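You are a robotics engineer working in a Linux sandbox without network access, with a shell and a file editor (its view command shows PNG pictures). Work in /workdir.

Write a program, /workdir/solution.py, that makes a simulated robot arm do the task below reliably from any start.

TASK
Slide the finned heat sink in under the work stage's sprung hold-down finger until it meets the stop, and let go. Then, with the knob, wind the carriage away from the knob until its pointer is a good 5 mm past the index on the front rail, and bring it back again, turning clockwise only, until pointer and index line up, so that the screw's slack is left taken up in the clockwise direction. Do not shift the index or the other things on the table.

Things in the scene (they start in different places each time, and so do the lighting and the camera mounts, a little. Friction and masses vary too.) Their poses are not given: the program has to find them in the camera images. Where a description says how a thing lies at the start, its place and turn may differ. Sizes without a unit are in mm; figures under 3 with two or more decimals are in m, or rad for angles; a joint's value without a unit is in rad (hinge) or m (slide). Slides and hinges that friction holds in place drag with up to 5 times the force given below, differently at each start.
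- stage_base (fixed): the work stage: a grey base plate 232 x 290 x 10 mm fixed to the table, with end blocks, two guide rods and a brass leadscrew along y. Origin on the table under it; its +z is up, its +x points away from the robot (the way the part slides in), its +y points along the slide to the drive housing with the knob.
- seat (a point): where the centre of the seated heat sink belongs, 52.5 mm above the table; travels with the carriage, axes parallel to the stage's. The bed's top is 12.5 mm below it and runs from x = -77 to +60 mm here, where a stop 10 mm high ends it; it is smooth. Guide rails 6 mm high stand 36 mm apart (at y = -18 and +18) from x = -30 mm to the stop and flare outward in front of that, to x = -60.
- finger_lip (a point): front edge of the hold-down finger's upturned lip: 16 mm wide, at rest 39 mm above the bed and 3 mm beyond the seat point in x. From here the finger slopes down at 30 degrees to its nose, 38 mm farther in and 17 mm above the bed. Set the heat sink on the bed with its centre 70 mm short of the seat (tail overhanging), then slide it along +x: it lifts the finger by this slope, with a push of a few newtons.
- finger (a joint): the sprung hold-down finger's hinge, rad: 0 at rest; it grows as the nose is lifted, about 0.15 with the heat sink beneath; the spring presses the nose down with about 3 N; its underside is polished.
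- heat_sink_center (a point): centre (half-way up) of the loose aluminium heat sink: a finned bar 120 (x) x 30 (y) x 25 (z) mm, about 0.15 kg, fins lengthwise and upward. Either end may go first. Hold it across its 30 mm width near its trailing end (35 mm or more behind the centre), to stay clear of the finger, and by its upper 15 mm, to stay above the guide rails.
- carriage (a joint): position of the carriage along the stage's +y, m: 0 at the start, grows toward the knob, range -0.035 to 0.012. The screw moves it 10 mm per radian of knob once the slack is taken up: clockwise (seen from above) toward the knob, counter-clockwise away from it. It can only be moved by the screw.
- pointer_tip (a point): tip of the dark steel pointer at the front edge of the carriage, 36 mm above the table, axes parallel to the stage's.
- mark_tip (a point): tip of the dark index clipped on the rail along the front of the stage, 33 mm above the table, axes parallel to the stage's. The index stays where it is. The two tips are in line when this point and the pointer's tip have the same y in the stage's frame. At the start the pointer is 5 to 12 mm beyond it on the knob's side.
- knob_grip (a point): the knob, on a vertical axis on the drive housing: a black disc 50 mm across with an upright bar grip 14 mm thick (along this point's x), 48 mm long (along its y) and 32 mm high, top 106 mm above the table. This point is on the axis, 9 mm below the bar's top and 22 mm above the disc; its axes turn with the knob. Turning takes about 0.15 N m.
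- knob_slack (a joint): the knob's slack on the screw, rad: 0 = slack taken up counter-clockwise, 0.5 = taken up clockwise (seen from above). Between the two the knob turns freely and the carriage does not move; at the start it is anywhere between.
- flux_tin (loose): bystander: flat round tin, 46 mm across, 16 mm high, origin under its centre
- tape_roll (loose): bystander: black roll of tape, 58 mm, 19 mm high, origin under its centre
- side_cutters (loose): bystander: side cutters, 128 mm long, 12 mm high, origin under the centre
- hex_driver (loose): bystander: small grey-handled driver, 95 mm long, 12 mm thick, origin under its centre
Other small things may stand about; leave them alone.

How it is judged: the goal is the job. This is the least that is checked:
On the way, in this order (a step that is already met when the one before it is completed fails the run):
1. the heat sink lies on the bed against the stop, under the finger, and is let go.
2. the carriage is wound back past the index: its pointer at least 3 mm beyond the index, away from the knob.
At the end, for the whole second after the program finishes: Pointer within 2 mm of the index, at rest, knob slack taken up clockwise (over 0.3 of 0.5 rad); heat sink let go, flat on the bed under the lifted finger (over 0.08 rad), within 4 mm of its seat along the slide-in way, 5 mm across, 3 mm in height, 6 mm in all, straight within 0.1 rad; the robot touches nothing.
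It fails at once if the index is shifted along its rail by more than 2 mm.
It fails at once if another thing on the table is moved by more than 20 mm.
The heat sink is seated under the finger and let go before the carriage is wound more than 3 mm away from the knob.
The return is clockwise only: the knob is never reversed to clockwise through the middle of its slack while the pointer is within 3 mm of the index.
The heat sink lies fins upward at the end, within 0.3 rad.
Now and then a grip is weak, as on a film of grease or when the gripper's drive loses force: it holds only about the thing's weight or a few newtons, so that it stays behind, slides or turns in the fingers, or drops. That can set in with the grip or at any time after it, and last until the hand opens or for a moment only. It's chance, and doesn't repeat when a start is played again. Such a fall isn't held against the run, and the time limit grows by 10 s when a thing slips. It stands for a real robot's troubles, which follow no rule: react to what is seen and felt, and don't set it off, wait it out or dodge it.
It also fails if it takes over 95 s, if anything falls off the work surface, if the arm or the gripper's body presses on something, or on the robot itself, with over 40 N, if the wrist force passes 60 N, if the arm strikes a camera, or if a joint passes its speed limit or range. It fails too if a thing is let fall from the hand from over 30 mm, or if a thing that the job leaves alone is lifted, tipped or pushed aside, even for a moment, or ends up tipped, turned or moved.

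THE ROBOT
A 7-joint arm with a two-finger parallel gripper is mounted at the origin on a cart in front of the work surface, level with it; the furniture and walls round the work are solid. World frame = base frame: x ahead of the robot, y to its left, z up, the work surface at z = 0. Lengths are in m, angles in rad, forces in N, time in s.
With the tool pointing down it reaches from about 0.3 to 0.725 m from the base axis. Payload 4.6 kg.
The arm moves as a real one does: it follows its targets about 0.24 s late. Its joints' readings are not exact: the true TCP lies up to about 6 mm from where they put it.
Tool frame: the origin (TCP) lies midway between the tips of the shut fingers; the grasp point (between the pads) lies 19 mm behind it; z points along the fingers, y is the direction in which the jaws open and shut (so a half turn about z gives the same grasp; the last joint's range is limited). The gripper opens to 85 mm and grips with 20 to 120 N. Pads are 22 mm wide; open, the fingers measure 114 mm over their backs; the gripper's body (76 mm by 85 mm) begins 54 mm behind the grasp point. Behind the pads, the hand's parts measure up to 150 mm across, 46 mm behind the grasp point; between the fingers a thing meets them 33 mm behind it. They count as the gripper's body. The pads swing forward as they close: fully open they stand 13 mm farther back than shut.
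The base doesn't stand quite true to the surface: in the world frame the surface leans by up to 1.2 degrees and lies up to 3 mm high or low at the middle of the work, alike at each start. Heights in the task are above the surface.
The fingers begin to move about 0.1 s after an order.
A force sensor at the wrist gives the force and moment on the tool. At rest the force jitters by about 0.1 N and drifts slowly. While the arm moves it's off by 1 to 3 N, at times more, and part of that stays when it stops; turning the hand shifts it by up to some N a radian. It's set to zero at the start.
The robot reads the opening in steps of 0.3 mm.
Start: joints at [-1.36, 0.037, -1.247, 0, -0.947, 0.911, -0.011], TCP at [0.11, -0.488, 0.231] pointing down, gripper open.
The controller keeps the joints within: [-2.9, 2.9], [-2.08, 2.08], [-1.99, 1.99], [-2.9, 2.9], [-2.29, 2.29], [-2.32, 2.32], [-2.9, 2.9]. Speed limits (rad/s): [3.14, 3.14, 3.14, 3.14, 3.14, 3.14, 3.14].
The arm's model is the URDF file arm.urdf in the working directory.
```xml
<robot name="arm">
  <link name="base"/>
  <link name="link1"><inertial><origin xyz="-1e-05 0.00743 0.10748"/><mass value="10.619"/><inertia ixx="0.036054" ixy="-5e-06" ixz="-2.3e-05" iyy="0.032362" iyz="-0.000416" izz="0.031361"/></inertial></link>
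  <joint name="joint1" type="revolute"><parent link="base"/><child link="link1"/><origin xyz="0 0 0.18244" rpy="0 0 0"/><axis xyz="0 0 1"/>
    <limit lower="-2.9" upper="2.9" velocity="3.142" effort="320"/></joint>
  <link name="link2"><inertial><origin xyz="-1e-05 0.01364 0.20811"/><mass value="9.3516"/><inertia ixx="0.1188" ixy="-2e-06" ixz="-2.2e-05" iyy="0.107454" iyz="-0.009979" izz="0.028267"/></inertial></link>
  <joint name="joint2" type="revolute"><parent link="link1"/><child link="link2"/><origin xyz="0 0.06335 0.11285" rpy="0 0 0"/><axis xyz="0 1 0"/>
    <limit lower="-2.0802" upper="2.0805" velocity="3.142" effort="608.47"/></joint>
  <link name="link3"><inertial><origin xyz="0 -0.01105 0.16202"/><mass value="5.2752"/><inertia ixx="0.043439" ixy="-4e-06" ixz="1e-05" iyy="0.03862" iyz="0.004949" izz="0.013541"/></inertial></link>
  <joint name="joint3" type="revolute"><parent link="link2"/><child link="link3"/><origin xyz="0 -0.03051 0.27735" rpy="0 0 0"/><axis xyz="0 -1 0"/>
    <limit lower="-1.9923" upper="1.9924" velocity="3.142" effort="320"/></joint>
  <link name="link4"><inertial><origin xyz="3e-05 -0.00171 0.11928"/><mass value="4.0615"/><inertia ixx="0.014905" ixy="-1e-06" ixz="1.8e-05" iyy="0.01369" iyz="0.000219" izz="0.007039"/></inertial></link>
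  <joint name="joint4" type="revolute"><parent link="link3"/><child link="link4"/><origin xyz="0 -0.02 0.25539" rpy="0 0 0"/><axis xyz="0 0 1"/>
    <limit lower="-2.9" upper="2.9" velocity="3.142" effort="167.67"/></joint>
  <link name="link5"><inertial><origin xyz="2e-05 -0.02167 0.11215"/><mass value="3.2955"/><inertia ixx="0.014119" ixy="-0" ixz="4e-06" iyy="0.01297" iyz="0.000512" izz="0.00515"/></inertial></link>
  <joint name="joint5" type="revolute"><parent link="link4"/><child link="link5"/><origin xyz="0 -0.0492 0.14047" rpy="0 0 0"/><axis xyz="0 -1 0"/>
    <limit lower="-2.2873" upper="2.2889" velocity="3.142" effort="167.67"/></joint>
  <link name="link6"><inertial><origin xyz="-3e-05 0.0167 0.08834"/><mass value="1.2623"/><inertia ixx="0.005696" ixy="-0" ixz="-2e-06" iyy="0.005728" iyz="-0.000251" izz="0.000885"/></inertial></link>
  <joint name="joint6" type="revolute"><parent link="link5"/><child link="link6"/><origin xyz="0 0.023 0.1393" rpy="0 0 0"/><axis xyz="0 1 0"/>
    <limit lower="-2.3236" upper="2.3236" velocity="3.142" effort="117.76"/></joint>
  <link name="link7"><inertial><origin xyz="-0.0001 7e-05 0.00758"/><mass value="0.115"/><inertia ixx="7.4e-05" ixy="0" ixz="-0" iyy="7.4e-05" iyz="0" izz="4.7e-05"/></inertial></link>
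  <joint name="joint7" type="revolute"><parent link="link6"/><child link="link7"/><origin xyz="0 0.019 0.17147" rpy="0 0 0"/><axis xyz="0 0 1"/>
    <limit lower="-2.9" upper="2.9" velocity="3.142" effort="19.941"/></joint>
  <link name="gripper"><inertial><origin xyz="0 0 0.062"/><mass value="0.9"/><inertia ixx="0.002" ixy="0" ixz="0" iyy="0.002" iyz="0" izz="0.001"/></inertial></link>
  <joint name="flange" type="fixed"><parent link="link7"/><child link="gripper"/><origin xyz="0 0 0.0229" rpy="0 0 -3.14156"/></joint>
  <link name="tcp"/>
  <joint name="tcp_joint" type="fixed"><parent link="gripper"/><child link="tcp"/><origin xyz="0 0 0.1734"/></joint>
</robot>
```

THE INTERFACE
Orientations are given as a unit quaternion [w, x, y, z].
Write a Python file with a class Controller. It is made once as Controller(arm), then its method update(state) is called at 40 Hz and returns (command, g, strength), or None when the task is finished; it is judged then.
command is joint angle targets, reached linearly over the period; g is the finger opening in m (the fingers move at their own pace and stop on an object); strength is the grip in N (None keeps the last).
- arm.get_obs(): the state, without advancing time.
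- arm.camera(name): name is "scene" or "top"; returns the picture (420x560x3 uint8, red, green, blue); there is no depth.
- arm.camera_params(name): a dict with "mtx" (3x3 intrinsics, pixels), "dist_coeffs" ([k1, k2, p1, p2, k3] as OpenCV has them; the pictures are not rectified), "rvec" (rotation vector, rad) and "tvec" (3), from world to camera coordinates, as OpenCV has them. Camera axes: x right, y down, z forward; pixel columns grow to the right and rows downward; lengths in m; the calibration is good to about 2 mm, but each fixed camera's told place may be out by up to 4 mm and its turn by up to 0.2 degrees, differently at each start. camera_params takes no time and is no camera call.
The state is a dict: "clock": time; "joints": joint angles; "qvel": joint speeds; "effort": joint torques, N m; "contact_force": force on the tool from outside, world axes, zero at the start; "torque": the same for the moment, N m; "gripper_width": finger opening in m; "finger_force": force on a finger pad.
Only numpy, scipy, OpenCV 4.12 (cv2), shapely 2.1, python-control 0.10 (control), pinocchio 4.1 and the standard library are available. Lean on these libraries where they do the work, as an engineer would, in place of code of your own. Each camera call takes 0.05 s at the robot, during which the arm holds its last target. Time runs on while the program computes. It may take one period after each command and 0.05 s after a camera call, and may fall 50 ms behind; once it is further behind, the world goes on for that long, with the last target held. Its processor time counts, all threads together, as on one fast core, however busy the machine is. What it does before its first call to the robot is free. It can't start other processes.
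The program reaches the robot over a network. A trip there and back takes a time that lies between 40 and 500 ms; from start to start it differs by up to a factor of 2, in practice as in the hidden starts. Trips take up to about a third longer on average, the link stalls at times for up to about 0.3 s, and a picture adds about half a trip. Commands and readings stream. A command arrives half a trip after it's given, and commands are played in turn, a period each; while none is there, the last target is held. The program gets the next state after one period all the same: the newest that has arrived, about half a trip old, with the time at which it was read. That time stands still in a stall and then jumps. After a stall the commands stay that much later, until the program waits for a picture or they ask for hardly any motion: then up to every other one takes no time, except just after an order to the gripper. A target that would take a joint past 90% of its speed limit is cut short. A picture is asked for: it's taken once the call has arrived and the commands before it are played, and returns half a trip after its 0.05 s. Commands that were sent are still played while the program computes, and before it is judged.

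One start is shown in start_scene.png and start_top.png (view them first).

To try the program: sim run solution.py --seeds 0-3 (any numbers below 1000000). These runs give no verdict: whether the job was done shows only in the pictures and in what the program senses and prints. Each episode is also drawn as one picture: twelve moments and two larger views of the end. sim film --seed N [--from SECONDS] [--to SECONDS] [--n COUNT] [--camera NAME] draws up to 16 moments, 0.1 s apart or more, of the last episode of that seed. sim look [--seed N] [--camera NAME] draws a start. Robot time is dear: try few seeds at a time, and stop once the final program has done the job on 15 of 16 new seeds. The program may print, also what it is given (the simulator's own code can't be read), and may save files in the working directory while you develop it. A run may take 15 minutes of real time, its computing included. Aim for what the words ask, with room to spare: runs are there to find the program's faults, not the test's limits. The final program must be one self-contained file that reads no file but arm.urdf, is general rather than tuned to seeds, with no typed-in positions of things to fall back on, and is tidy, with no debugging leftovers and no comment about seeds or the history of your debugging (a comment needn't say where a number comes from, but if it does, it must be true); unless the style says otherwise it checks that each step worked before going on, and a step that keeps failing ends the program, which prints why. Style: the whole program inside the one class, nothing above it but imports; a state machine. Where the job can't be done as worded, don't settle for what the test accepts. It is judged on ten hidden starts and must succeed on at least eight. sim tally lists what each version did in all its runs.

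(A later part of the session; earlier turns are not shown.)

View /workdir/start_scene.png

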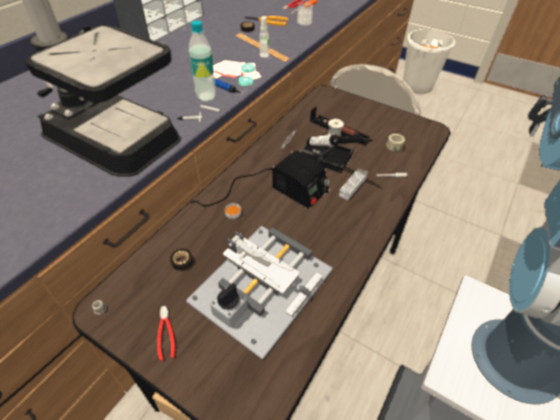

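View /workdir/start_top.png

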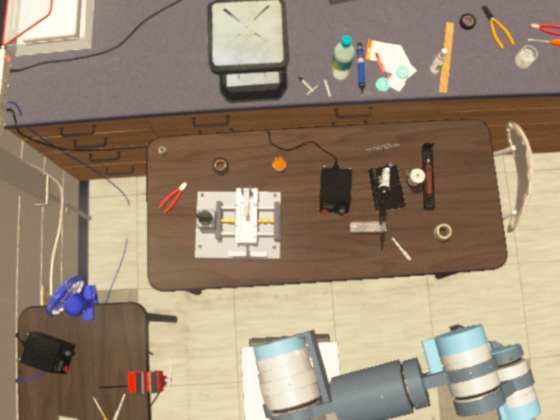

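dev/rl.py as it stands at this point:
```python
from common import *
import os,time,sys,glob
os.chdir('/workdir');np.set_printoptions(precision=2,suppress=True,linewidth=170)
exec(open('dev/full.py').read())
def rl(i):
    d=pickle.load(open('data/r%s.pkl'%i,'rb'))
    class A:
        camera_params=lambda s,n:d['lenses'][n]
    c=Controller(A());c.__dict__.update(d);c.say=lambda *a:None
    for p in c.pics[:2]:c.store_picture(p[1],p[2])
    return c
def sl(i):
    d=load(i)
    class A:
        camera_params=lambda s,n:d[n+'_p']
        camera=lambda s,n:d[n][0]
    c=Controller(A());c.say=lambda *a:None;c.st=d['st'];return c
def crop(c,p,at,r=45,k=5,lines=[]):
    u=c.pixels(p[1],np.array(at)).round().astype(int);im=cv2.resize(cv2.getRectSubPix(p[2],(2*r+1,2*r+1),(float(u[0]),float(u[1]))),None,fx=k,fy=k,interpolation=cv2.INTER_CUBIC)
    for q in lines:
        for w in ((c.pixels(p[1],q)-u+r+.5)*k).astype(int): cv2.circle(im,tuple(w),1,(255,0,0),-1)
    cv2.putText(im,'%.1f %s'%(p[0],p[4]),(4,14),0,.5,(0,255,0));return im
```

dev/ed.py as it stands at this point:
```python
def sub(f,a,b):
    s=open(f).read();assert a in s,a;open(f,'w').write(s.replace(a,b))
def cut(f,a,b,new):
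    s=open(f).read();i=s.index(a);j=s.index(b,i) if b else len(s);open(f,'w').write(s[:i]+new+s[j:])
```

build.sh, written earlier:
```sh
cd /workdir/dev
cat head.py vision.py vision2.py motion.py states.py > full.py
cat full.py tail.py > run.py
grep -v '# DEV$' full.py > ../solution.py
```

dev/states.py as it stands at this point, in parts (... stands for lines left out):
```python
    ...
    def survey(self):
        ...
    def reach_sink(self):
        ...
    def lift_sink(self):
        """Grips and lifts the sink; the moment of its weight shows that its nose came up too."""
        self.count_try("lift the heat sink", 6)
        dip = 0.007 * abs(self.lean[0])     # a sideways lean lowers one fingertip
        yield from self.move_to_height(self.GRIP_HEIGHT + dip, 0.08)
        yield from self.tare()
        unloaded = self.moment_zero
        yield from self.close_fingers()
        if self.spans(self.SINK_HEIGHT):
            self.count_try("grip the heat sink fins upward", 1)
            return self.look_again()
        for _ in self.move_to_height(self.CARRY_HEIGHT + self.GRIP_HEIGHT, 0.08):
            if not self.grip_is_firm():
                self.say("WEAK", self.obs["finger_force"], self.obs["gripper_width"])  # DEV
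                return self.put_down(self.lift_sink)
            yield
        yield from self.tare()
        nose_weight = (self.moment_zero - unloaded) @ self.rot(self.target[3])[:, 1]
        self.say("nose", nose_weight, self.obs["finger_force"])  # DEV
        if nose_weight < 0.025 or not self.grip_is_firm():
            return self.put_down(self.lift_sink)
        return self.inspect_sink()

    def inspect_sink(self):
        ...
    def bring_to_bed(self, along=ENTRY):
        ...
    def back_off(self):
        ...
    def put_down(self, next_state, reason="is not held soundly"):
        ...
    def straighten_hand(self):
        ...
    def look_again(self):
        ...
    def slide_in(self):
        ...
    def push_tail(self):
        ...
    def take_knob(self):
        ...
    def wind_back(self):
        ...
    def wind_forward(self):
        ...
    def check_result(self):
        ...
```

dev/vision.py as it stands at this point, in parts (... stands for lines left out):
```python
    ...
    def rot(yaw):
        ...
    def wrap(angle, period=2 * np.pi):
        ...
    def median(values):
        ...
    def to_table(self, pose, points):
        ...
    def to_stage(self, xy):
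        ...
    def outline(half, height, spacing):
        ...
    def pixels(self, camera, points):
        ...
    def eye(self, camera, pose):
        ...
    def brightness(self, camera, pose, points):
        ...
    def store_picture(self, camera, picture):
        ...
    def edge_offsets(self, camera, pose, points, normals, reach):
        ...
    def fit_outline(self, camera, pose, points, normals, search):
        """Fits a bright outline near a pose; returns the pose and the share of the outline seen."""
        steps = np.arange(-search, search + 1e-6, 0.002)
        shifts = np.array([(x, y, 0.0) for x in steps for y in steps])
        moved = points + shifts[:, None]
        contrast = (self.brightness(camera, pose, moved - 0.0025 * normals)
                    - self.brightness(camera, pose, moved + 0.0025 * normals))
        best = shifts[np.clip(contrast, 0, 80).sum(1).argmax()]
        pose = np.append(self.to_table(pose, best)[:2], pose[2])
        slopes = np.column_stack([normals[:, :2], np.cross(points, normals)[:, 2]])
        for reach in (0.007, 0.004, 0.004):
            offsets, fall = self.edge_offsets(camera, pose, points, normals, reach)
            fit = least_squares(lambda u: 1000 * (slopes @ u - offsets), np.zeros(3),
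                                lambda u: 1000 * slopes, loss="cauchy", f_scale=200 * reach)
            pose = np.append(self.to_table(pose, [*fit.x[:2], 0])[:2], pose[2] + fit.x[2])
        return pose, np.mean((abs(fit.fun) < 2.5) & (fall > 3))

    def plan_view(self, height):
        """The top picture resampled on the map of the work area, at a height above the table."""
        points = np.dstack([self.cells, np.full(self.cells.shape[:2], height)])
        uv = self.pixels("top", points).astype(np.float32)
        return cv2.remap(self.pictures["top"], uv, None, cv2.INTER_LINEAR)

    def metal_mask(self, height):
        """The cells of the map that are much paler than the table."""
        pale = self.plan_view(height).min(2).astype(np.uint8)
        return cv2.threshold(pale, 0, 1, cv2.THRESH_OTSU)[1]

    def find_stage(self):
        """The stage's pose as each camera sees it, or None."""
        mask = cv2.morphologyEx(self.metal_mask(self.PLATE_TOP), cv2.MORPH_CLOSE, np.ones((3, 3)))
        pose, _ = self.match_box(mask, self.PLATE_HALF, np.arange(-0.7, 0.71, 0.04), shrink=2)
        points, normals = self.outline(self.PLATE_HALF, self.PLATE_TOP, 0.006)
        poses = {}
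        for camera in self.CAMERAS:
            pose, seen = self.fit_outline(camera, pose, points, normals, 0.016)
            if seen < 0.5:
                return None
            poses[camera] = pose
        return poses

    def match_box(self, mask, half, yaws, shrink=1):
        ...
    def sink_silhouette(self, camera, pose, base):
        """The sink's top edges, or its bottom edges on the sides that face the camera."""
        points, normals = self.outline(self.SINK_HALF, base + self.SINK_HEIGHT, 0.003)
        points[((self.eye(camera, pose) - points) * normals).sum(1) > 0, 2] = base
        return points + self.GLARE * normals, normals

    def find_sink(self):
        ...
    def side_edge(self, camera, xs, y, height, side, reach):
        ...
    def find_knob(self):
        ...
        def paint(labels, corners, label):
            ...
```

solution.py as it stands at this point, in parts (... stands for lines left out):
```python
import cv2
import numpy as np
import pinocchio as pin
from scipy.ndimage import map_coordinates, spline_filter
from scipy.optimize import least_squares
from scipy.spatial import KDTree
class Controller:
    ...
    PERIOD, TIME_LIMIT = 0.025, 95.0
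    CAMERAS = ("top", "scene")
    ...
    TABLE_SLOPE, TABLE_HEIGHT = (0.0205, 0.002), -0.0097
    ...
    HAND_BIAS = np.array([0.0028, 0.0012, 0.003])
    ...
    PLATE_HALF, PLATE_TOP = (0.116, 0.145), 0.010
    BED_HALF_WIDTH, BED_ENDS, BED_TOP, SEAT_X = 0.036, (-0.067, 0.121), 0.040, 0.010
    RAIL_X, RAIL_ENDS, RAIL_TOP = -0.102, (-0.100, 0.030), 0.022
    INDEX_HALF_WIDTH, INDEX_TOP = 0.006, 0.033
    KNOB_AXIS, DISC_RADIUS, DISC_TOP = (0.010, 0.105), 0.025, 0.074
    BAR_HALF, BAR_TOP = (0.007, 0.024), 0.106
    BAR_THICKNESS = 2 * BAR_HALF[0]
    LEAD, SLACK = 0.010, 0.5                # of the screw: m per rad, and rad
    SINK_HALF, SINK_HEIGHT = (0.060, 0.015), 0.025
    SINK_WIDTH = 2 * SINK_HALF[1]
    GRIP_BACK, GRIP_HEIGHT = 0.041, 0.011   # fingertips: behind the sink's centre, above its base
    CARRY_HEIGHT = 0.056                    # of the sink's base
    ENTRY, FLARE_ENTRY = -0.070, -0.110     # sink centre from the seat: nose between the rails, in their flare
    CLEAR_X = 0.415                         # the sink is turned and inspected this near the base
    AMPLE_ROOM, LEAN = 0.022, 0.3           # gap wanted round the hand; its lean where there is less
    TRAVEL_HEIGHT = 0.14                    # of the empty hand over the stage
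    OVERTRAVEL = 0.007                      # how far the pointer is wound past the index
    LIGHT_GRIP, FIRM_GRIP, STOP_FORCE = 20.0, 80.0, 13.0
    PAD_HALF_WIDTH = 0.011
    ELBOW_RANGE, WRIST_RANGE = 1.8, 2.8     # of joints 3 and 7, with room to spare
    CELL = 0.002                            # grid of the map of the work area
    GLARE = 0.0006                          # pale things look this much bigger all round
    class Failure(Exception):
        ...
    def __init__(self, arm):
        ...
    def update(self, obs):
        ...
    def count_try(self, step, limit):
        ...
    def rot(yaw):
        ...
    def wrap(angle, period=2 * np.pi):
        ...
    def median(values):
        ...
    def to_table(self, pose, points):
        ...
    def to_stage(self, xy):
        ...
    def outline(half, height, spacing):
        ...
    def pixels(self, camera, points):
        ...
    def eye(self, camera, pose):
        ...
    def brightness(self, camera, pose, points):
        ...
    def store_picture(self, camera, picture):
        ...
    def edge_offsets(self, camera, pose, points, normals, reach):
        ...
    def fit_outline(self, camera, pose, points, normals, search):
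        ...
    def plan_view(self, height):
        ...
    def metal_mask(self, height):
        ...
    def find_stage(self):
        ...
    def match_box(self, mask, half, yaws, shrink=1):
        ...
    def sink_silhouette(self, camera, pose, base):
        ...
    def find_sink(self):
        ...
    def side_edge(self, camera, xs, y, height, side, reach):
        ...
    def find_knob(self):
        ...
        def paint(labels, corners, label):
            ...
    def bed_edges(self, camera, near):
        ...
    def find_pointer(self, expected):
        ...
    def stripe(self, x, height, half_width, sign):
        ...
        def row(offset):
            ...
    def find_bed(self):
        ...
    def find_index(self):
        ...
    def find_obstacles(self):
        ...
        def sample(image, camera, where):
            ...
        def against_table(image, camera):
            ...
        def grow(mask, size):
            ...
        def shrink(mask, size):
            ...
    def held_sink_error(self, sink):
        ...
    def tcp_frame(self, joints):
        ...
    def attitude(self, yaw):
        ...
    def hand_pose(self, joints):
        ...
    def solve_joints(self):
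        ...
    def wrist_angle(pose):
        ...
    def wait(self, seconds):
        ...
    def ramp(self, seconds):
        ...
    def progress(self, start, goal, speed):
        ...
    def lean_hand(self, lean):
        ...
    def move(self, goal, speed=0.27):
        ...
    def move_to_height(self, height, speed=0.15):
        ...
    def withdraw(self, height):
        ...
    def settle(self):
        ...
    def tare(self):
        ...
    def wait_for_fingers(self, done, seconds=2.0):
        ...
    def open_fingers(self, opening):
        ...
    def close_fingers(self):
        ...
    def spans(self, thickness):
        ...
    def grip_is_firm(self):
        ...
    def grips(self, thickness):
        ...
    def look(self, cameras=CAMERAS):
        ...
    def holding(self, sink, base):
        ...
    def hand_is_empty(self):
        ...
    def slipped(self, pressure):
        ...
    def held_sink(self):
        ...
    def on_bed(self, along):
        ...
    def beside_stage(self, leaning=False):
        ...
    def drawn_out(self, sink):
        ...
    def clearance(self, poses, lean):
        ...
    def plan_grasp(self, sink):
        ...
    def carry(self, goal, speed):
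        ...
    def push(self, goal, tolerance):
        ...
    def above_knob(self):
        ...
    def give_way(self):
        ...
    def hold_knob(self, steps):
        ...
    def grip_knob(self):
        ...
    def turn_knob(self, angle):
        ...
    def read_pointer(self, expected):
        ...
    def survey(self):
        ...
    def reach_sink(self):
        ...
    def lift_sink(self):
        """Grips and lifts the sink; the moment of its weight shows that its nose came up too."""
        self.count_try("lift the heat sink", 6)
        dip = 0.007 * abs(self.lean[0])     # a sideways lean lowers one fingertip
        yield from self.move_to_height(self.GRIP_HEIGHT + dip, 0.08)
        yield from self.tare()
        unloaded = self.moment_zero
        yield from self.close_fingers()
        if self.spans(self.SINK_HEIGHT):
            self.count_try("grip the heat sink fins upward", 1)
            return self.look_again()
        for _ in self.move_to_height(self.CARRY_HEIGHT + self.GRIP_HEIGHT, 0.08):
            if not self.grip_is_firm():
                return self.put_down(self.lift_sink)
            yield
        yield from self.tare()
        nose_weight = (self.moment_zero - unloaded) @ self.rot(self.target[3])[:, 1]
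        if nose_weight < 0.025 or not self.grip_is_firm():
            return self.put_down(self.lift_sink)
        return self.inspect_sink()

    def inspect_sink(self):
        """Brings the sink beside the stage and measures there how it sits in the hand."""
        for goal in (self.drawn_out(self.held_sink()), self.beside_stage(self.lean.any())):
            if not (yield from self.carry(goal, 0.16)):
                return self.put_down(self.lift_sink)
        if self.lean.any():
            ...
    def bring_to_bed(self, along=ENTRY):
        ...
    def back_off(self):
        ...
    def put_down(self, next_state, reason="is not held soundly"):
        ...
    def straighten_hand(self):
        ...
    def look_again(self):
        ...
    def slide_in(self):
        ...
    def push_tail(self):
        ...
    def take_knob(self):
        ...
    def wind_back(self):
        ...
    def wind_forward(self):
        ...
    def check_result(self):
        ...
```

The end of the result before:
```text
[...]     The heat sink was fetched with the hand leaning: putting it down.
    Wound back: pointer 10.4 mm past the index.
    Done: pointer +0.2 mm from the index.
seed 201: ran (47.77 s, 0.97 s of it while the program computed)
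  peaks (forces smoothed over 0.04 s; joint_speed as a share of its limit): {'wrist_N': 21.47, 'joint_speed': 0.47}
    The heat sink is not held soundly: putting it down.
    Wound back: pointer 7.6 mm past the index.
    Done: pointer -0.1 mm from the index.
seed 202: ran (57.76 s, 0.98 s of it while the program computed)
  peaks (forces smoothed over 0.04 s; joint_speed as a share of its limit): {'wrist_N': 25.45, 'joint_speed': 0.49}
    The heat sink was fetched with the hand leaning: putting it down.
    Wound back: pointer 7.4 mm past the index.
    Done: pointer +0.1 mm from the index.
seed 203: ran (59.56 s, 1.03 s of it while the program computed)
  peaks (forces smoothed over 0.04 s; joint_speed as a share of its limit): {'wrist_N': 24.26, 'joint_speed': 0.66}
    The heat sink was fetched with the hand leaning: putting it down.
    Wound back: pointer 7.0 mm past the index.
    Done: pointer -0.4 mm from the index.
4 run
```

```bash
cd /workdir; for s in 200 202 203; do sim look --seed $s --camera top >/dev/null; done; python3 -c "
import cv2,glob,os,numpy as np
F=sorted(glob.glob('pics/look_*'),key=os.path.getmtime)[-3:]
cv2.imwrite('/tmp/b.png',cv2.resize(np.hstack([cv2.imread(f)[130:300,260:460] for f in F]),None,fx=2.7,fy=2.7))"; sim run solution.py --seeds 204-209 | grep -v 'drawn\|printed'
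```

View /tmp/b.png

```text
seed 204: ran (44.98 s, 0.9 s of it while the program computed)
  peaks (forces smoothed over 0.04 s; joint_speed as a share of its limit): {'wrist_N': 22.82, 'joint_speed': 0.42}
    Wound back: pointer 7.2 mm past the index.
    Done: pointer -0.5 mm from the index.
seed 205: ran (45.27 s, 1.0 s of it while the program computed)
  peaks (forces smoothed over 0.04 s; joint_speed as a share of its limit): {'wrist_N': 22.03, 'joint_speed': 0.41}
    Wound back: pointer 7.1 mm past the index.
    Done: pointer -0.3 mm from the index.
seed 206: ran (53.03 s, 0.99 s of it while the program computed)
  peaks (forces smoothed over 0.04 s; joint_speed as a share of its limit): {'wrist_N': 20.98, 'joint_speed': 0.4}
    The heat sink is not held soundly: putting it down.
    The heat sink is not held soundly: putting it down.
    Wound back: pointer 7.7 mm past the index.
    Done: pointer -0.0 mm from the index.
seed 207: ran (44.84 s, 0.87 s of it while the program computed)
  peaks (forces smoothed over 0.04 s; joint_speed as a share of its limit): {'wrist_N': 21.97, 'joint_speed': 0.47}
    Wound back: pointer 7.5 mm past the index.
    Done: pointer +0.1 mm from the index.
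seed 208: ran (57.73 s, 0.75 s of it while the program computed)
  peaks (forces smoothed over 0.04 s; joint_speed as a share of its limit): {'wrist_N': 20.35, 'joint_speed': 0.43}
    The heat sink is not held soundly: putting it down.
    The heat sink is not held soundly: putting it down.
    The heat sink is not held soundly: putting it down.
    The heat sink is not held soundly: putting it down.
    The heat sink is not held soundly: putting it down.
    The heat sink is not held soundly: putting it down.
    Giving up: repeatedly failed to lift the heat sink.
seed 209: ran (46.23 s, 0.96 s of it while the program computed)
  peaks (forces smoothed over 0.04 s; joint_speed as a share of its limit): {'wrist_N': 22.01, 'joint_speed': 0.46}
    Wound back: pointer 9.2 mm past the index.
    Done: pointer +0.1 mm from the index.
6 run
```

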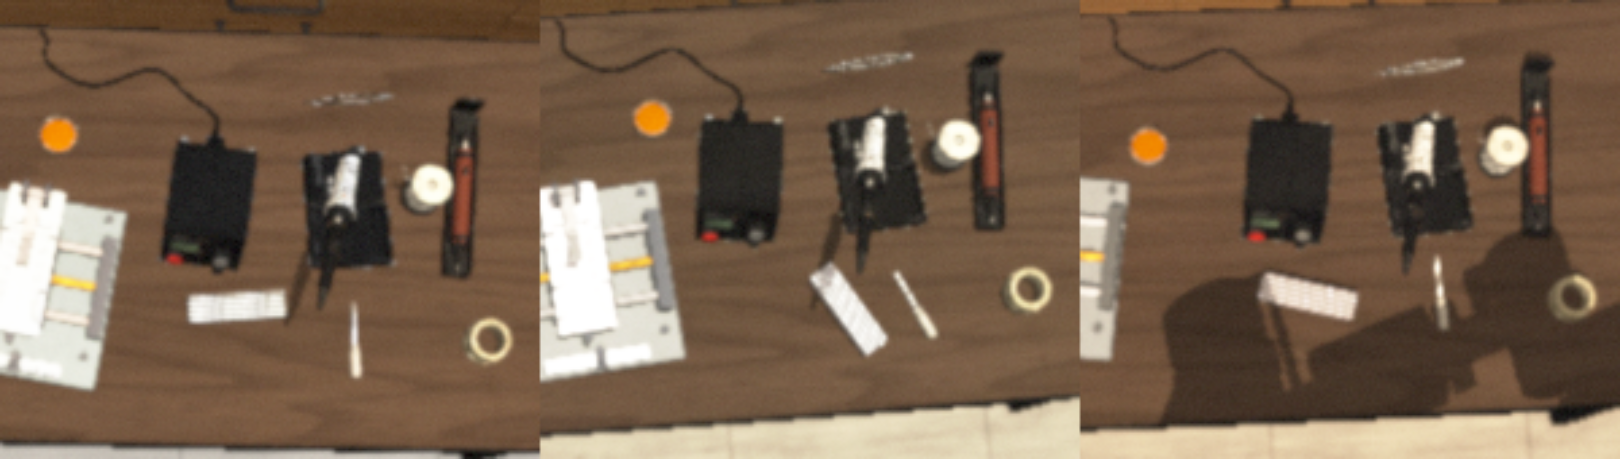

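```bash
cd /workdir; sim run dev/run.py --seeds 208 | grep -v 'travel\|>>'; for s in $(seq 300 359); do sim look --seed $s --camera top >/dev/null; mv pics/look_$s.png data/t$s.png; done; ls data/t3*|wc -l
```

```text
seed 208: ran (52.99 s, 0.82 s of it while the program computed)
  peaks (forces smoothed over 0.04 s; joint_speed as a share of its limit): {'wrist_N': 20.5, 'joint_speed': 0.43}
  printed:
    ID 7979310
    0.4 index -42.0 [-40.63 -40.54 -42.02 -41.56]
    0.4 stage [498.72 114.84  23.16] bed -30.452 gap 10.643
    0.4 plan [ 0.48 -0.24 -1.96] 22.0 [0.21 0.21 0.  ]
    9.3 nose -0.006 76.745
    The heat sink is not held soundly: putting it down.
    17.8 nose 0.002 76.698
    The heat sink is not held soundly: putting it down.
    25.0 WEAK 3.531 0.03
    The heat sink is not held soundly: putting it down.
    30.0 nose 0.001 76.868
    The heat sink is not held soundly: putting it down.
    38.6 nose 0.001 76.844
    The heat sink is not held soundly: putting it down.
    47.1 nose -0.003 76.806
    The heat sink is not held soundly: putting it down.
    Giving up: repeatedly failed to lift the heat sink.
seed 208 drawn, picture: /workdir/pics/film_57_208.png
1 run
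0
mv: cannot stat 'pics/look_300.png': No such file or directory
mv: cannot stat 'pics/look_301.png': No such file or directory
mv: cannot stat 'pics/look_302.png': No such file or directory
mv: cannot stat 'pics/look_303.png': No such file or directory
mv: cannot stat 'pics/look_304.png': No such file or directory
mv: cannot stat 'pics/look_305.png': No such file or directory
mv: cannot stat 'pics/look_306.png': No such file or directory
mv: cannot stat 'pics/look_307.png': No such file or directory
mv: cannot stat 'pics/look_308.png': No such file or directory
mv: cannot stat 'pics/look_309.png': No such file or directory
mv: cannot stat 'pics/look_310.png': No such file or directory
mv: cannot stat 'pics/look_311.png': No such file or directory
mv: cannot stat 'pics/look_312.png': No such file or directory
mv: cannot stat 'pics/look_313.png': No such file or directory
mv: cannot stat 'pics/look_314.png': No such file or directory
mv: cannot stat 'pics/look_315.png': No such file or directory
mv: cannot stat 'pics/look_316.png': No such file or directory
mv: cannot stat 'pics/look_317.png': No such file or directory
mv: cannot stat 'pics/look_318.png': No such file or directory
mv: cannot stat 'pics/look_319.png': No such file or directory
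mv: cannot stat 'pics/look_320.png': No such file or directory
mv: cannot stat 'pics/look_321.png': No such file or directory
mv: cannot stat 'pics/look_322.png': No such file or directory
mv: cannot stat 'pics/look_323.png': No such file or directory
mv: cannot stat 'pics/look_324.png': No such file or directory
mv: cannot stat 'pics/look_325.png': No such file or directory
mv: cannot stat 'pics/look_326.png': No such file or directory
mv: cannot stat 'pics/look_327.png': No such file or directory
mv: cannot stat 'pics/look_328.png': No such file or directory
mv: cannot stat 'pics/look_329.png': No such file or directory
mv: cannot stat 'pics/look_330.png': No such file or directory
mv: cannot stat 'pics/look_331.png': No such file or directory
mv: cannot stat 'pics/look_332.png': No such file or directory
mv: cannot stat 'pics/look_333.png': No such file or directory
mv: cannot stat 'pics/look_334.png': No such file or directory
mv: cannot stat 'pics/look_335.png': No such file or directory
mv: cannot stat 'pics/look_336.png': No such file or directory
mv: cannot stat 'pics/look_337.png': No such file or directory
mv: cannot stat 'pics/look_338.png': No such file or directory
mv: cannot stat 'pics/look_339.png': No such file or directory
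mv: cannot stat 'pics/look_340.png': No such file or directory
mv: cannot stat 'pics/look_341.png': No such file or directory
mv: cannot stat 'pics/look_342.png': No such file or directory
mv: cannot stat 'pics/look_343.png': No such file or directory
mv: cannot stat 'pics/look_344.png': No such file or directory
mv: cannot stat 'pics/look_345.png': No such file or directory
mv: cannot stat 'pics/look_346.png': No such file or directory
mv: cannot stat 'pics/look_347.png': No such file or directory
mv: cannot stat 'pics/look_348.png': No such file or directory
mv: cannot stat 'pics/look_349.png': No such file or directory
mv: cannot stat 'pics/look_350.png': No such file or directory
mv: cannot stat 'pics/look_351.png': No such file or directory
mv: cannot stat 'pics/look_352.png': No such file or directory
mv: cannot stat 'pics/look_353.png': No such file or directory
mv: cannot stat 'pics/look_354.png': No such file or directory
mv: cannot stat 'pics/look_355.png': No such file or directory
mv: cannot stat 'pics/look_356.png': No such file or directory
mv: cannot stat 'pics/look_357.png': No such file or directory
mv: cannot stat 'pics/look_358.png': No such file or directory
mv: cannot stat 'pics/look_359.png': No such file or directory
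ls: cannot access 'data/t3*': No such file or directory
```

```bash
cd /workdir/dev; cat > dt.py <<'E'
from rl import *
F=sorted(glob.glob('pics/look_*'),key=os.path.getmtime)[-63:];c=sl(0);c.update(c.st);S=[];I=[];mb=c.match_box;sc=[]
def m(*a,**k):
    r=mb(*a,**k);sc.append(r[1]);return r
c.match_box=m
for f in F:
    im=cv2.imread(f)[...,::-1];c.store_picture('top',im);c.CAMERAS=('top',);c.stage_seen=c.find_stage()
    if c.stage_seen is None:print('stage?',f);continue
    c.stage=c.stage_seen['top'];s=c.find_sink();r=[sc[-1]]
    if s is None:print('sink?',f,sc[-1]);I.append(im[110:310,200:480]);continue
    for off in (0,.1):
        k=np.zeros(im.shape[:2],np.float32);cv2.fillConvexPoly(k,np.int32(c.pixels('top',c.to_table(s,[[off,-.1,0],[off,.1,0],[-.15,.1,0],[-.15,-.1,0]]))),1)
        c.store_picture('top',im*(1-.42*cv2.GaussianBlur(k,(0,0),.8)[...,None]));q=c.find_sink();r+=[sc[-1],99 if q is None else np.hypot(*(q-s)[:2])*1e3]
    S.append(r+[*s[:2]])
S=np.array(S);print(len(S),np.percentile(S,[0,10,50,90,100],axis=0),sep='\n')
if I:save('b',grid(I,3))
E
python3 dt.py; python3 - <<'E'
from ed import *
cut('states.py','        if nose_weight <','            return self.put_down','''        # A leaning wrist may be right above the sink's centre, and then feels no moment.
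        if not self.grip_is_firm() or (nose_weight < 0.02 and not self.lean.any()):
''')
cut('vision.py','    def metal_mask','    def find_stage','''    def metal_mask(self, height):
        """The cells of the map that are paler and greyer than the brown table, even in shadow."""
        red, _, blue = cv2.split(self.plan_view(height) + 5)
        brown = red / blue
        table = brown > np.median(brown)
        return np.uint8((blue > 1.5 * np.percentile(blue[table], 70)) & (brown < 0.85 * np.median(brown[table])))

''')
E
sh build.sh; python3 dt.py
```

```text
stage? pics/look_6.png
stage? pics/look_7.png
stage? pics/look_10.png
stage? pics/look_12.png
stage? pics/look_19.png
stage? pics/look_20.png
stage? pics/look_24.png
stage? pics/look_29.png
stage? pics/look_37.png
stage? pics/look_38.png
stage? pics/look_39.png
stage? pics/look_43.png
stage? pics/look_48.png
stage? pics/look_56.png
stage? pics/look_57.png
stage? pics/look_58.png
47
[[ 0.84  0.55  0.    0.55  0.    0.37 -0.38]
 [ 0.89  0.73  0.    0.66  0.    0.38 -0.32]
 [ 0.93  0.85  0.02  0.79 99.    0.43 -0.22]
 [ 0.95  0.92 99.    0.89 99.    0.47 -0.14]
 [ 0.97  0.96 99.    0.96 99.    0.49 -0.12]]
stage? pics/look_6.png
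stage? pics/look_7.png
stage? pics/look_10.png
stage? pics/look_12.png
stage? pics/look_19.png
stage? pics/look_20.png
stage? pics/look_24.png
sink? pics/look_27.png 0.8656541
stage? pics/look_29.png
stage? pics/look_37.png
stage? pics/look_38.png
stage? pics/look_39.png
stage? pics/look_42.png
stage? pics/look_43.png
stage? pics/look_48.png
stage? pics/look_56.png
stage? pics/look_57.png
stage? pics/look_58.png
45
[[ 0.76  0.65  0.    0.54  0.    0.37 -0.38]
 [ 0.8   0.87  0.    0.84  0.    0.38 -0.32]
 [ 0.83  0.91  0.01  0.95  0.    0.43 -0.22]
 [ 0.89  0.93  1.29  0.98  1.76  0.47 -0.14]
 [ 0.94  0.95 99.    0.99 99.    0.49 -0.12]]
```

```bash
cd /workdir/dev; python3 - <<'E'
s=open('dt.py').read()
s=s.replace("for f in F:\n","""sift=cv2.SIFT_create();l=c.lenses['top'];M0=c.mounts['top'].copy();k0,d0=sift.detectAndCompute(load(0)['top'][0],None);fo=c.fit_outline;se=[]
def o(*a):
    r=fo(*a);se.append(r[1]);return r
c.fit_outline=o
from scipy.spatial.transform import Rotation
def mount(im):
    k,d=sift.detectAndCompute(np.ascontiguousarray(im),None);G=[a for a,b in cv2.BFMatcher().knnMatch(d0,d,2) if a.distance<.7*b.distance]
    A,B=[cv2.undistortPoints(np.array(p)[:,None],l['mtx'],l['dist_coeffs'])[:,0] for p in([k0[g.queryIdx].pt for g in G],[k[g.trainIdx].pt for g in G])]
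    ok=cv2.findHomography(A,B,cv2.RANSAC,.004)[1][:,0]>0;A,B=[np.insert(p[ok],2,1,axis=1) for p in(A,B)]
    c.mounts['top']=M0*pin.SE3(Rotation.align_vectors(A,B)[0].as_matrix(),np.zeros(3))
for f in F:
""").replace("c.store_picture('top',im);c.CAM","mount(im);c.store_picture('top',im);c.CAM").replace("r=[sc[-1]]","r=[sc[-2],se[-2],sc[-1],se[-1]]").replace("r+=[sc[-1],","r+=[sc[-1],se[-1],").replace("f,sc[-1])","f,sc[-1],se[-1])")
open('dt.py','w').write(s)
E
python3 dt.py
```

```text
stage? pics/look_6.png
stage? pics/look_8.png
stage? pics/look_19.png
stage? pics/look_20.png
stage? pics/look_24.png
stage? pics/look_29.png
stage? pics/look_37.png
stage? pics/look_39.png
stage? pics/look_43.png
stage? pics/look_48.png
stage? pics/look_57.png
stage? pics/look_58.png
51
[[ 0.77  0.5   0.76  0.65  0.54  0.32  0.    0.54  0.35  0.    0.39 -0.37]
 [ 0.79  0.51  0.79  0.9   0.88  0.89  0.    0.87  0.81  0.    0.42 -0.31]
 [ 0.84  0.77  0.83  0.99  0.91  0.99  0.01  0.95  0.99  0.    0.46 -0.24]
 [ 0.87  0.92  0.88  1.    0.92  1.    0.04  0.98  1.    0.    0.51 -0.14]
 [ 0.88  0.95  0.95  1.    0.94  1.   99.    0.99  1.   99.    0.53 -0.12]]
```

```bash
cd /workdir/dev; python3 - <<'E'
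from ed import *
sub('vision.py','''        slopes = np.column_stack([normals[:, :2], np.cross(points, normals)[:, 2]])
''','''        # The unknowns: shift, turn, and how much glare swells the outline.
        slopes = np.column_stack([normals[:, :2], np.cross(points, normals)[:, 2], np.ones(len(points))])
''')
sub('vision.py','offsets), np.zeros(3),','offsets), np.zeros(4),')
sub('vision.py','return points + self.GLARE * normals, normals','return points, normals')
sub('dt.py',"*1e3]\n","*1e3]\n        if q is None:I.extend([c.plan_view(.025)[:,:400],np.dstack([c.metal_mask(.025)[:,:400]*255]*3)])\n")
sub('dt.py','grid(I,3)','grid(I[:16],4)')
E
sh build.sh; python3 dt.py
```

View /tmp/b.png

```text
63
[[ 0.77  0.8   0.76  0.89  0.54  0.53  0.    0.54  0.55  0.    0.39 -0.37]
 [ 0.8   0.88  0.79  0.9   0.87  0.9   0.    0.83  0.9   0.    0.42 -0.31]
 [ 0.85  0.92  0.83  1.    0.91  1.    0.02  0.95  1.    0.    0.46 -0.24]
 [ 0.87  0.94  0.89  1.    0.92  1.    0.04  0.98  1.    0.    0.5  -0.13]
 [ 0.88  0.96  0.95  1.    0.94  1.   99.    0.99  1.   99.    0.53 -0.07]]
```

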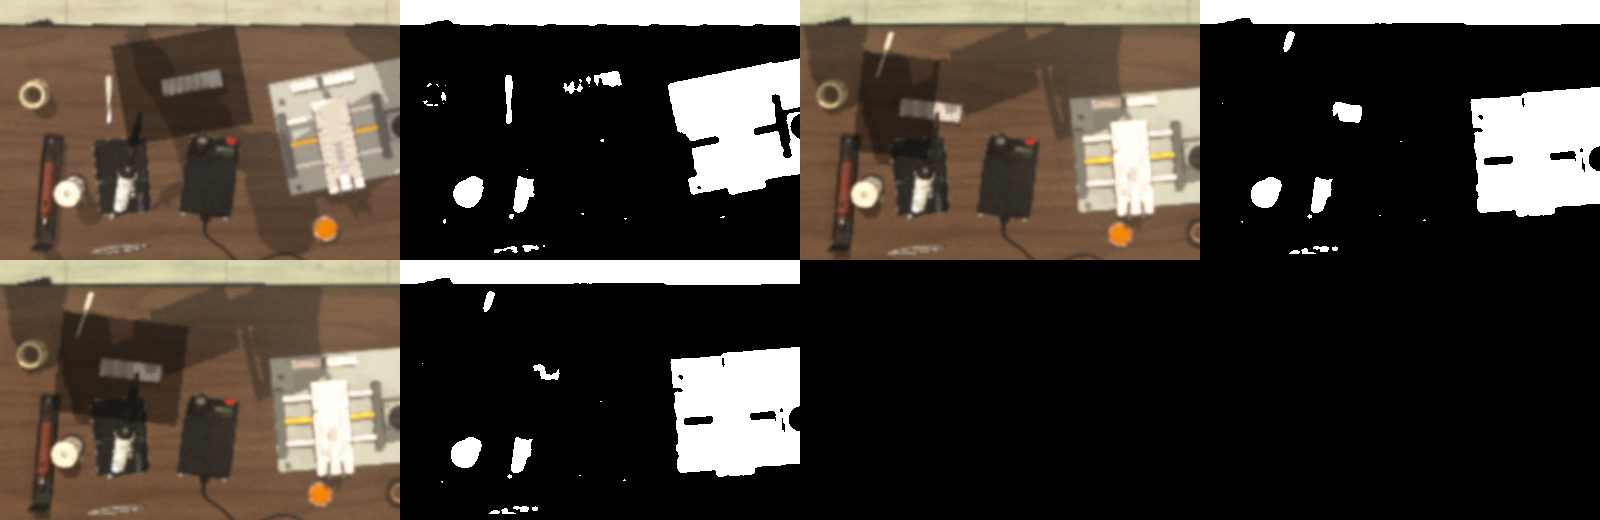

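```bash
cd /workdir/dev; sed -i 's/if q is None:I.ext/if q is None:print("SEED",297+F.index(f));I.ext/' dt.py; S=$(python3 dt.py | grep SEED | cut -d' ' -f2 | uniq); echo $S; python3 -c "
from rl import *
for i in range(15):
    c=sl(i);c.update(c.st);c.update(c.st);print('%.1f/%.1f'%(c.pointer*1e3,(c.pointer+c.index_y)*1e3),end=' ')
"; cd ..; for s in $S 208; do sim run dev/run.py --seeds $s | grep -v '>>\|drawn\|printed\| pointer -\?[0-9.]*$'; done
```

```text
307 358
7.3/-30.2 9.5/-30.3 11.3/-30.1 7.3/-29.5 11.3/-29.9 6.1/-30.0 7.2/-30.1 12.1/-29.8 11.6/-30.2 6.4/-29.8 9.0/-30.0 6.9/-30.4 5.8/-29.9 6.2/-30.0 7.6/-29.8 seed 307: ran (70.07 s, 1.12 s of it while the program computed)
  peaks (forces smoothed over 0.04 s; joint_speed as a share of its limit): {'wrist_N': 22.44, 'joint_speed': 0.46}
    ID 2673261
    0.4 index -42.0 [-38.83 -39.86 -41.3  -41.22]
    0.4 stage [555.62  99.24 201.51] bed -30.531 gap 10.008
    0.4 plan [ 0.47 -0.22 -1.39] 22.0 [0. 0. 0.]
    8.3 nose 0.109 78.97
    11.8 held [ 7.69  7.66 27.01] 1.0
    15.7 down 0.007
    20.5 stop [ 1.12 -0.    0.97] [-13.54  -0.16   4.52]
    33.6 travel [-10.39 -12.13 -11.24    nan] exp -8.6
    Wound back: pointer 11.2 mm past the index.
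    36.9 travel [-1.67 -3.74 -3.01 -5.73] exp -2.5
    38.2 travel [ 1.26 -0.5  -6.4  -2.42] exp 0.0
    39.9 travel [5.96 3.81 4.02 1.61] exp 0.0
    45.3 travel [4.75 4.74 4.77 2.33] exp 0.0
    45.3 RESULT 4.746 0.056
    Pointer +4.7 mm from the index, knob +0.06 rad back.
    57.0 travel [ -4.83  -7.07  -6.24 -13.67] exp -8.6
    Wound back: pointer 6.2 mm past the index.
    59.3 travel [-1.39 -3.5  -2.86 -5.72] exp -2.5
    60.7 travel [ 1.33 -0.51 -2.99 -2.58] exp 0.0
    61.9 travel [ 3.92  2.05 -1.91  0.2 ] exp 0.0
    63.0 travel [4.81 3.07 3.53 0.91] exp 0.0
    68.6 travel [4.03 4.02 4.13 2.19] exp 0.0
    68.6 RESULT 4.023 0.085
    Pointer +4.0 mm from the index, knob +0.08 rad back.
    Giving up: repeatedly failed to line the pointer up.
1 run
seed 358: ran (2.58 s, 0.88 s of it while the program computed)
  peaks (forces smoothed over 0.04 s; joint_speed as a share of its limit): {'wrist_N': 0.3, 'joint_speed': 0.04}
    ID 4816467
    0.4 index -38.0 [-36.65 -35.8  -37.1     nan]
    0.4 stage [602.34  85.84  81.91] bed -29.852 gap 6.797
    0.4 plan [ 0.52 -0.35  1.45] -5.34 [-0.  -0.3  0. ]
    Giving up: there is no room for the hand at the heat sink.
1 run
seed 208: ran (56.53 s, 1.03 s of it while the program computed)
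  peaks (forces smoothed over 0.04 s; joint_speed as a share of its limit): {'wrist_N': 30.79, 'joint_speed': 0.45}
    ID 9537328
    0.4 index -42.0 [-40.6  -40.53 -41.61 -41.14]
    0.4 stage [498.74 114.61  23.42] bed -30.262 gap 10.61
    0.4 plan [ 0.48 -0.24 -1.96] 22.0 [0.21 0.21 0.  ]
    9.5 nose -0.002 76.767
    The heat sink was fetched with the hand leaning: putting it down.
    21.9 nose 0.076 78.942
    23.6 held [-0.5  -2.46  1.87] 1.0
    27.2 down -0.03
    32.9 stop [-1.19 -0.15  0.95] [-13.71  -0.29   4.28]
    45.2 travel [-12.89 -10.36 -10.41 -10.79] exp -8.6
    Wound back: pointer 10.6 mm past the index.
    48.3 travel [-4.16 -1.94 -2.25 -2.17] exp -2.5
    49.5 travel [-2.65 -0.02 -0.28  0.12] exp 0.0
    55.0 travel [-0.19 -1.77 -0.49 -0.62] exp 0.0
    55.0 RESULT -0.551 0.014
    Done: pointer -0.6 mm from the index.
1 run
```

```bash
cd /workdir/dev; cat > c2.py <<'E'
from rl import *
c=rl(2673261);I=[];print(c.bed_start['scene']*1e3,c.bed_start['top']*1e3)
P=[p for p in c.pics if p[4]!='inspect_sink']
for p,e in zip(P[:12],np.repeat([10,-8.6,-2.5,0,0,0],2)):
    c.store_picture(p[1],p[2]);G=np.dstack([*np.mgrid[.13:-.125:-.0005,.04:-.11:-.0005][:,:510,:300],np.full((510,300),.04)])
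    I.append(cv2.remap(p[2],c.pixels(p[1],c.to_table(c.stage_seen[p[1]],G)).astype(np.float32),None,cv2.INTER_CUBIC))
    print(p[1][0],((c.bed_edges(p[1],c.index_y+e/1e3)-c.index_y)*1e3).ravel().round(1))
save('a',grid(I,6))
c=rl(4816467);s=c.find_sink();print(s,c.obstacles.data[c.obstacles.data[:,0].argmin()])
save('b',np.hstack([crop(c,p,np.r_[s[:2],.05],45,6) for p in c.pics[:2]])*1.3)
for m in (.3,.4,.5,.6):
    c.LEAN=m
    try:print(m,c.plan_grasp(s),c.room)
    except c.Failure:print(m,c.room)
E
python3 c2.py
```

View /tmp/a.png

View /tmp/b.png

```text
[[-30.56 -30.8  -30.52 -30.7  -30.61 -31.96 -30.82]
 [   nan    nan -29.55 -29.56 -30.04 -29.48    nan]] [[-32.35 -31.63 -30.97 -31.09 -30.99 -30.54 -29.37]
 [   nan -27.42 -27.69 -27.79 -27.63 -28.44 -28.78]]
t [ 8.2  8.9  9.6  9.4  9.5 10.  11.2  nan 13.1 12.8 12.8 12.9 12.1 11.8]
s [10.   9.7 10.   9.8  9.9  8.6  9.7  nan  nan 11.  11.  10.5 11.1  nan]
t [-11.3 -10.8 -11.  -10.9 -10.9 -11.2   nan  -9.9  -9.7  -8.9  -9.6  -9.6  -9.9 -10. ]
s [-11.5 -11.5 -11.2   nan   nan   nan   nan -11.6   nan   nan   nan   nan   nan   nan]
t [-2.7 -2.8 -2.5 -2.  -3.1  nan  nan -0.8 -0.4 -0.9 -1.3 -0.2 -1.7 -2. ]
s [-3.4 -3.   nan  nan  nan  nan  nan -2.9 -4.8 -4.8 -4.7  nan  nan  nan]
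t [-0.3  0.2  0.5  0.8 -0.1  nan  nan  2.2  2.3  2.7  2.1  2.7  1.4  1.4]
s [-0.2 -0.2 -7.7  nan  nan -7.8 -7.6  0.1 -1.7 -1.5 -1.3  nan  nan  nan]
t [5.3 4.9 4.7 5.4 4.3 nan nan 6.4 6.8 6.8 6.1 7.3 5.6 5.6]
s [ 4.3  4.2  3.7  nan  nan -7.9  nan  4.5  2.7  2.6  nan  nan  nan  nan]
t [nan 3.7 4.3 4.4 3.5 4.7 5.9 7.9 7.8 7.3 7.8 7.8 6.9 6. ]
s [nan 4.7 4.8 4.6 4.6 3.3 5.  nan nan 3.3 nan nan nan 6.7]
[ 0.52 -0.35  1.45] [ 0.5  -0.31  0.17]
0.3 -0.005340337122575868
0.4 -0.0038807804860340363
0.5 -0.0025822817625701967
0.6 -0.0016420413818361186
```

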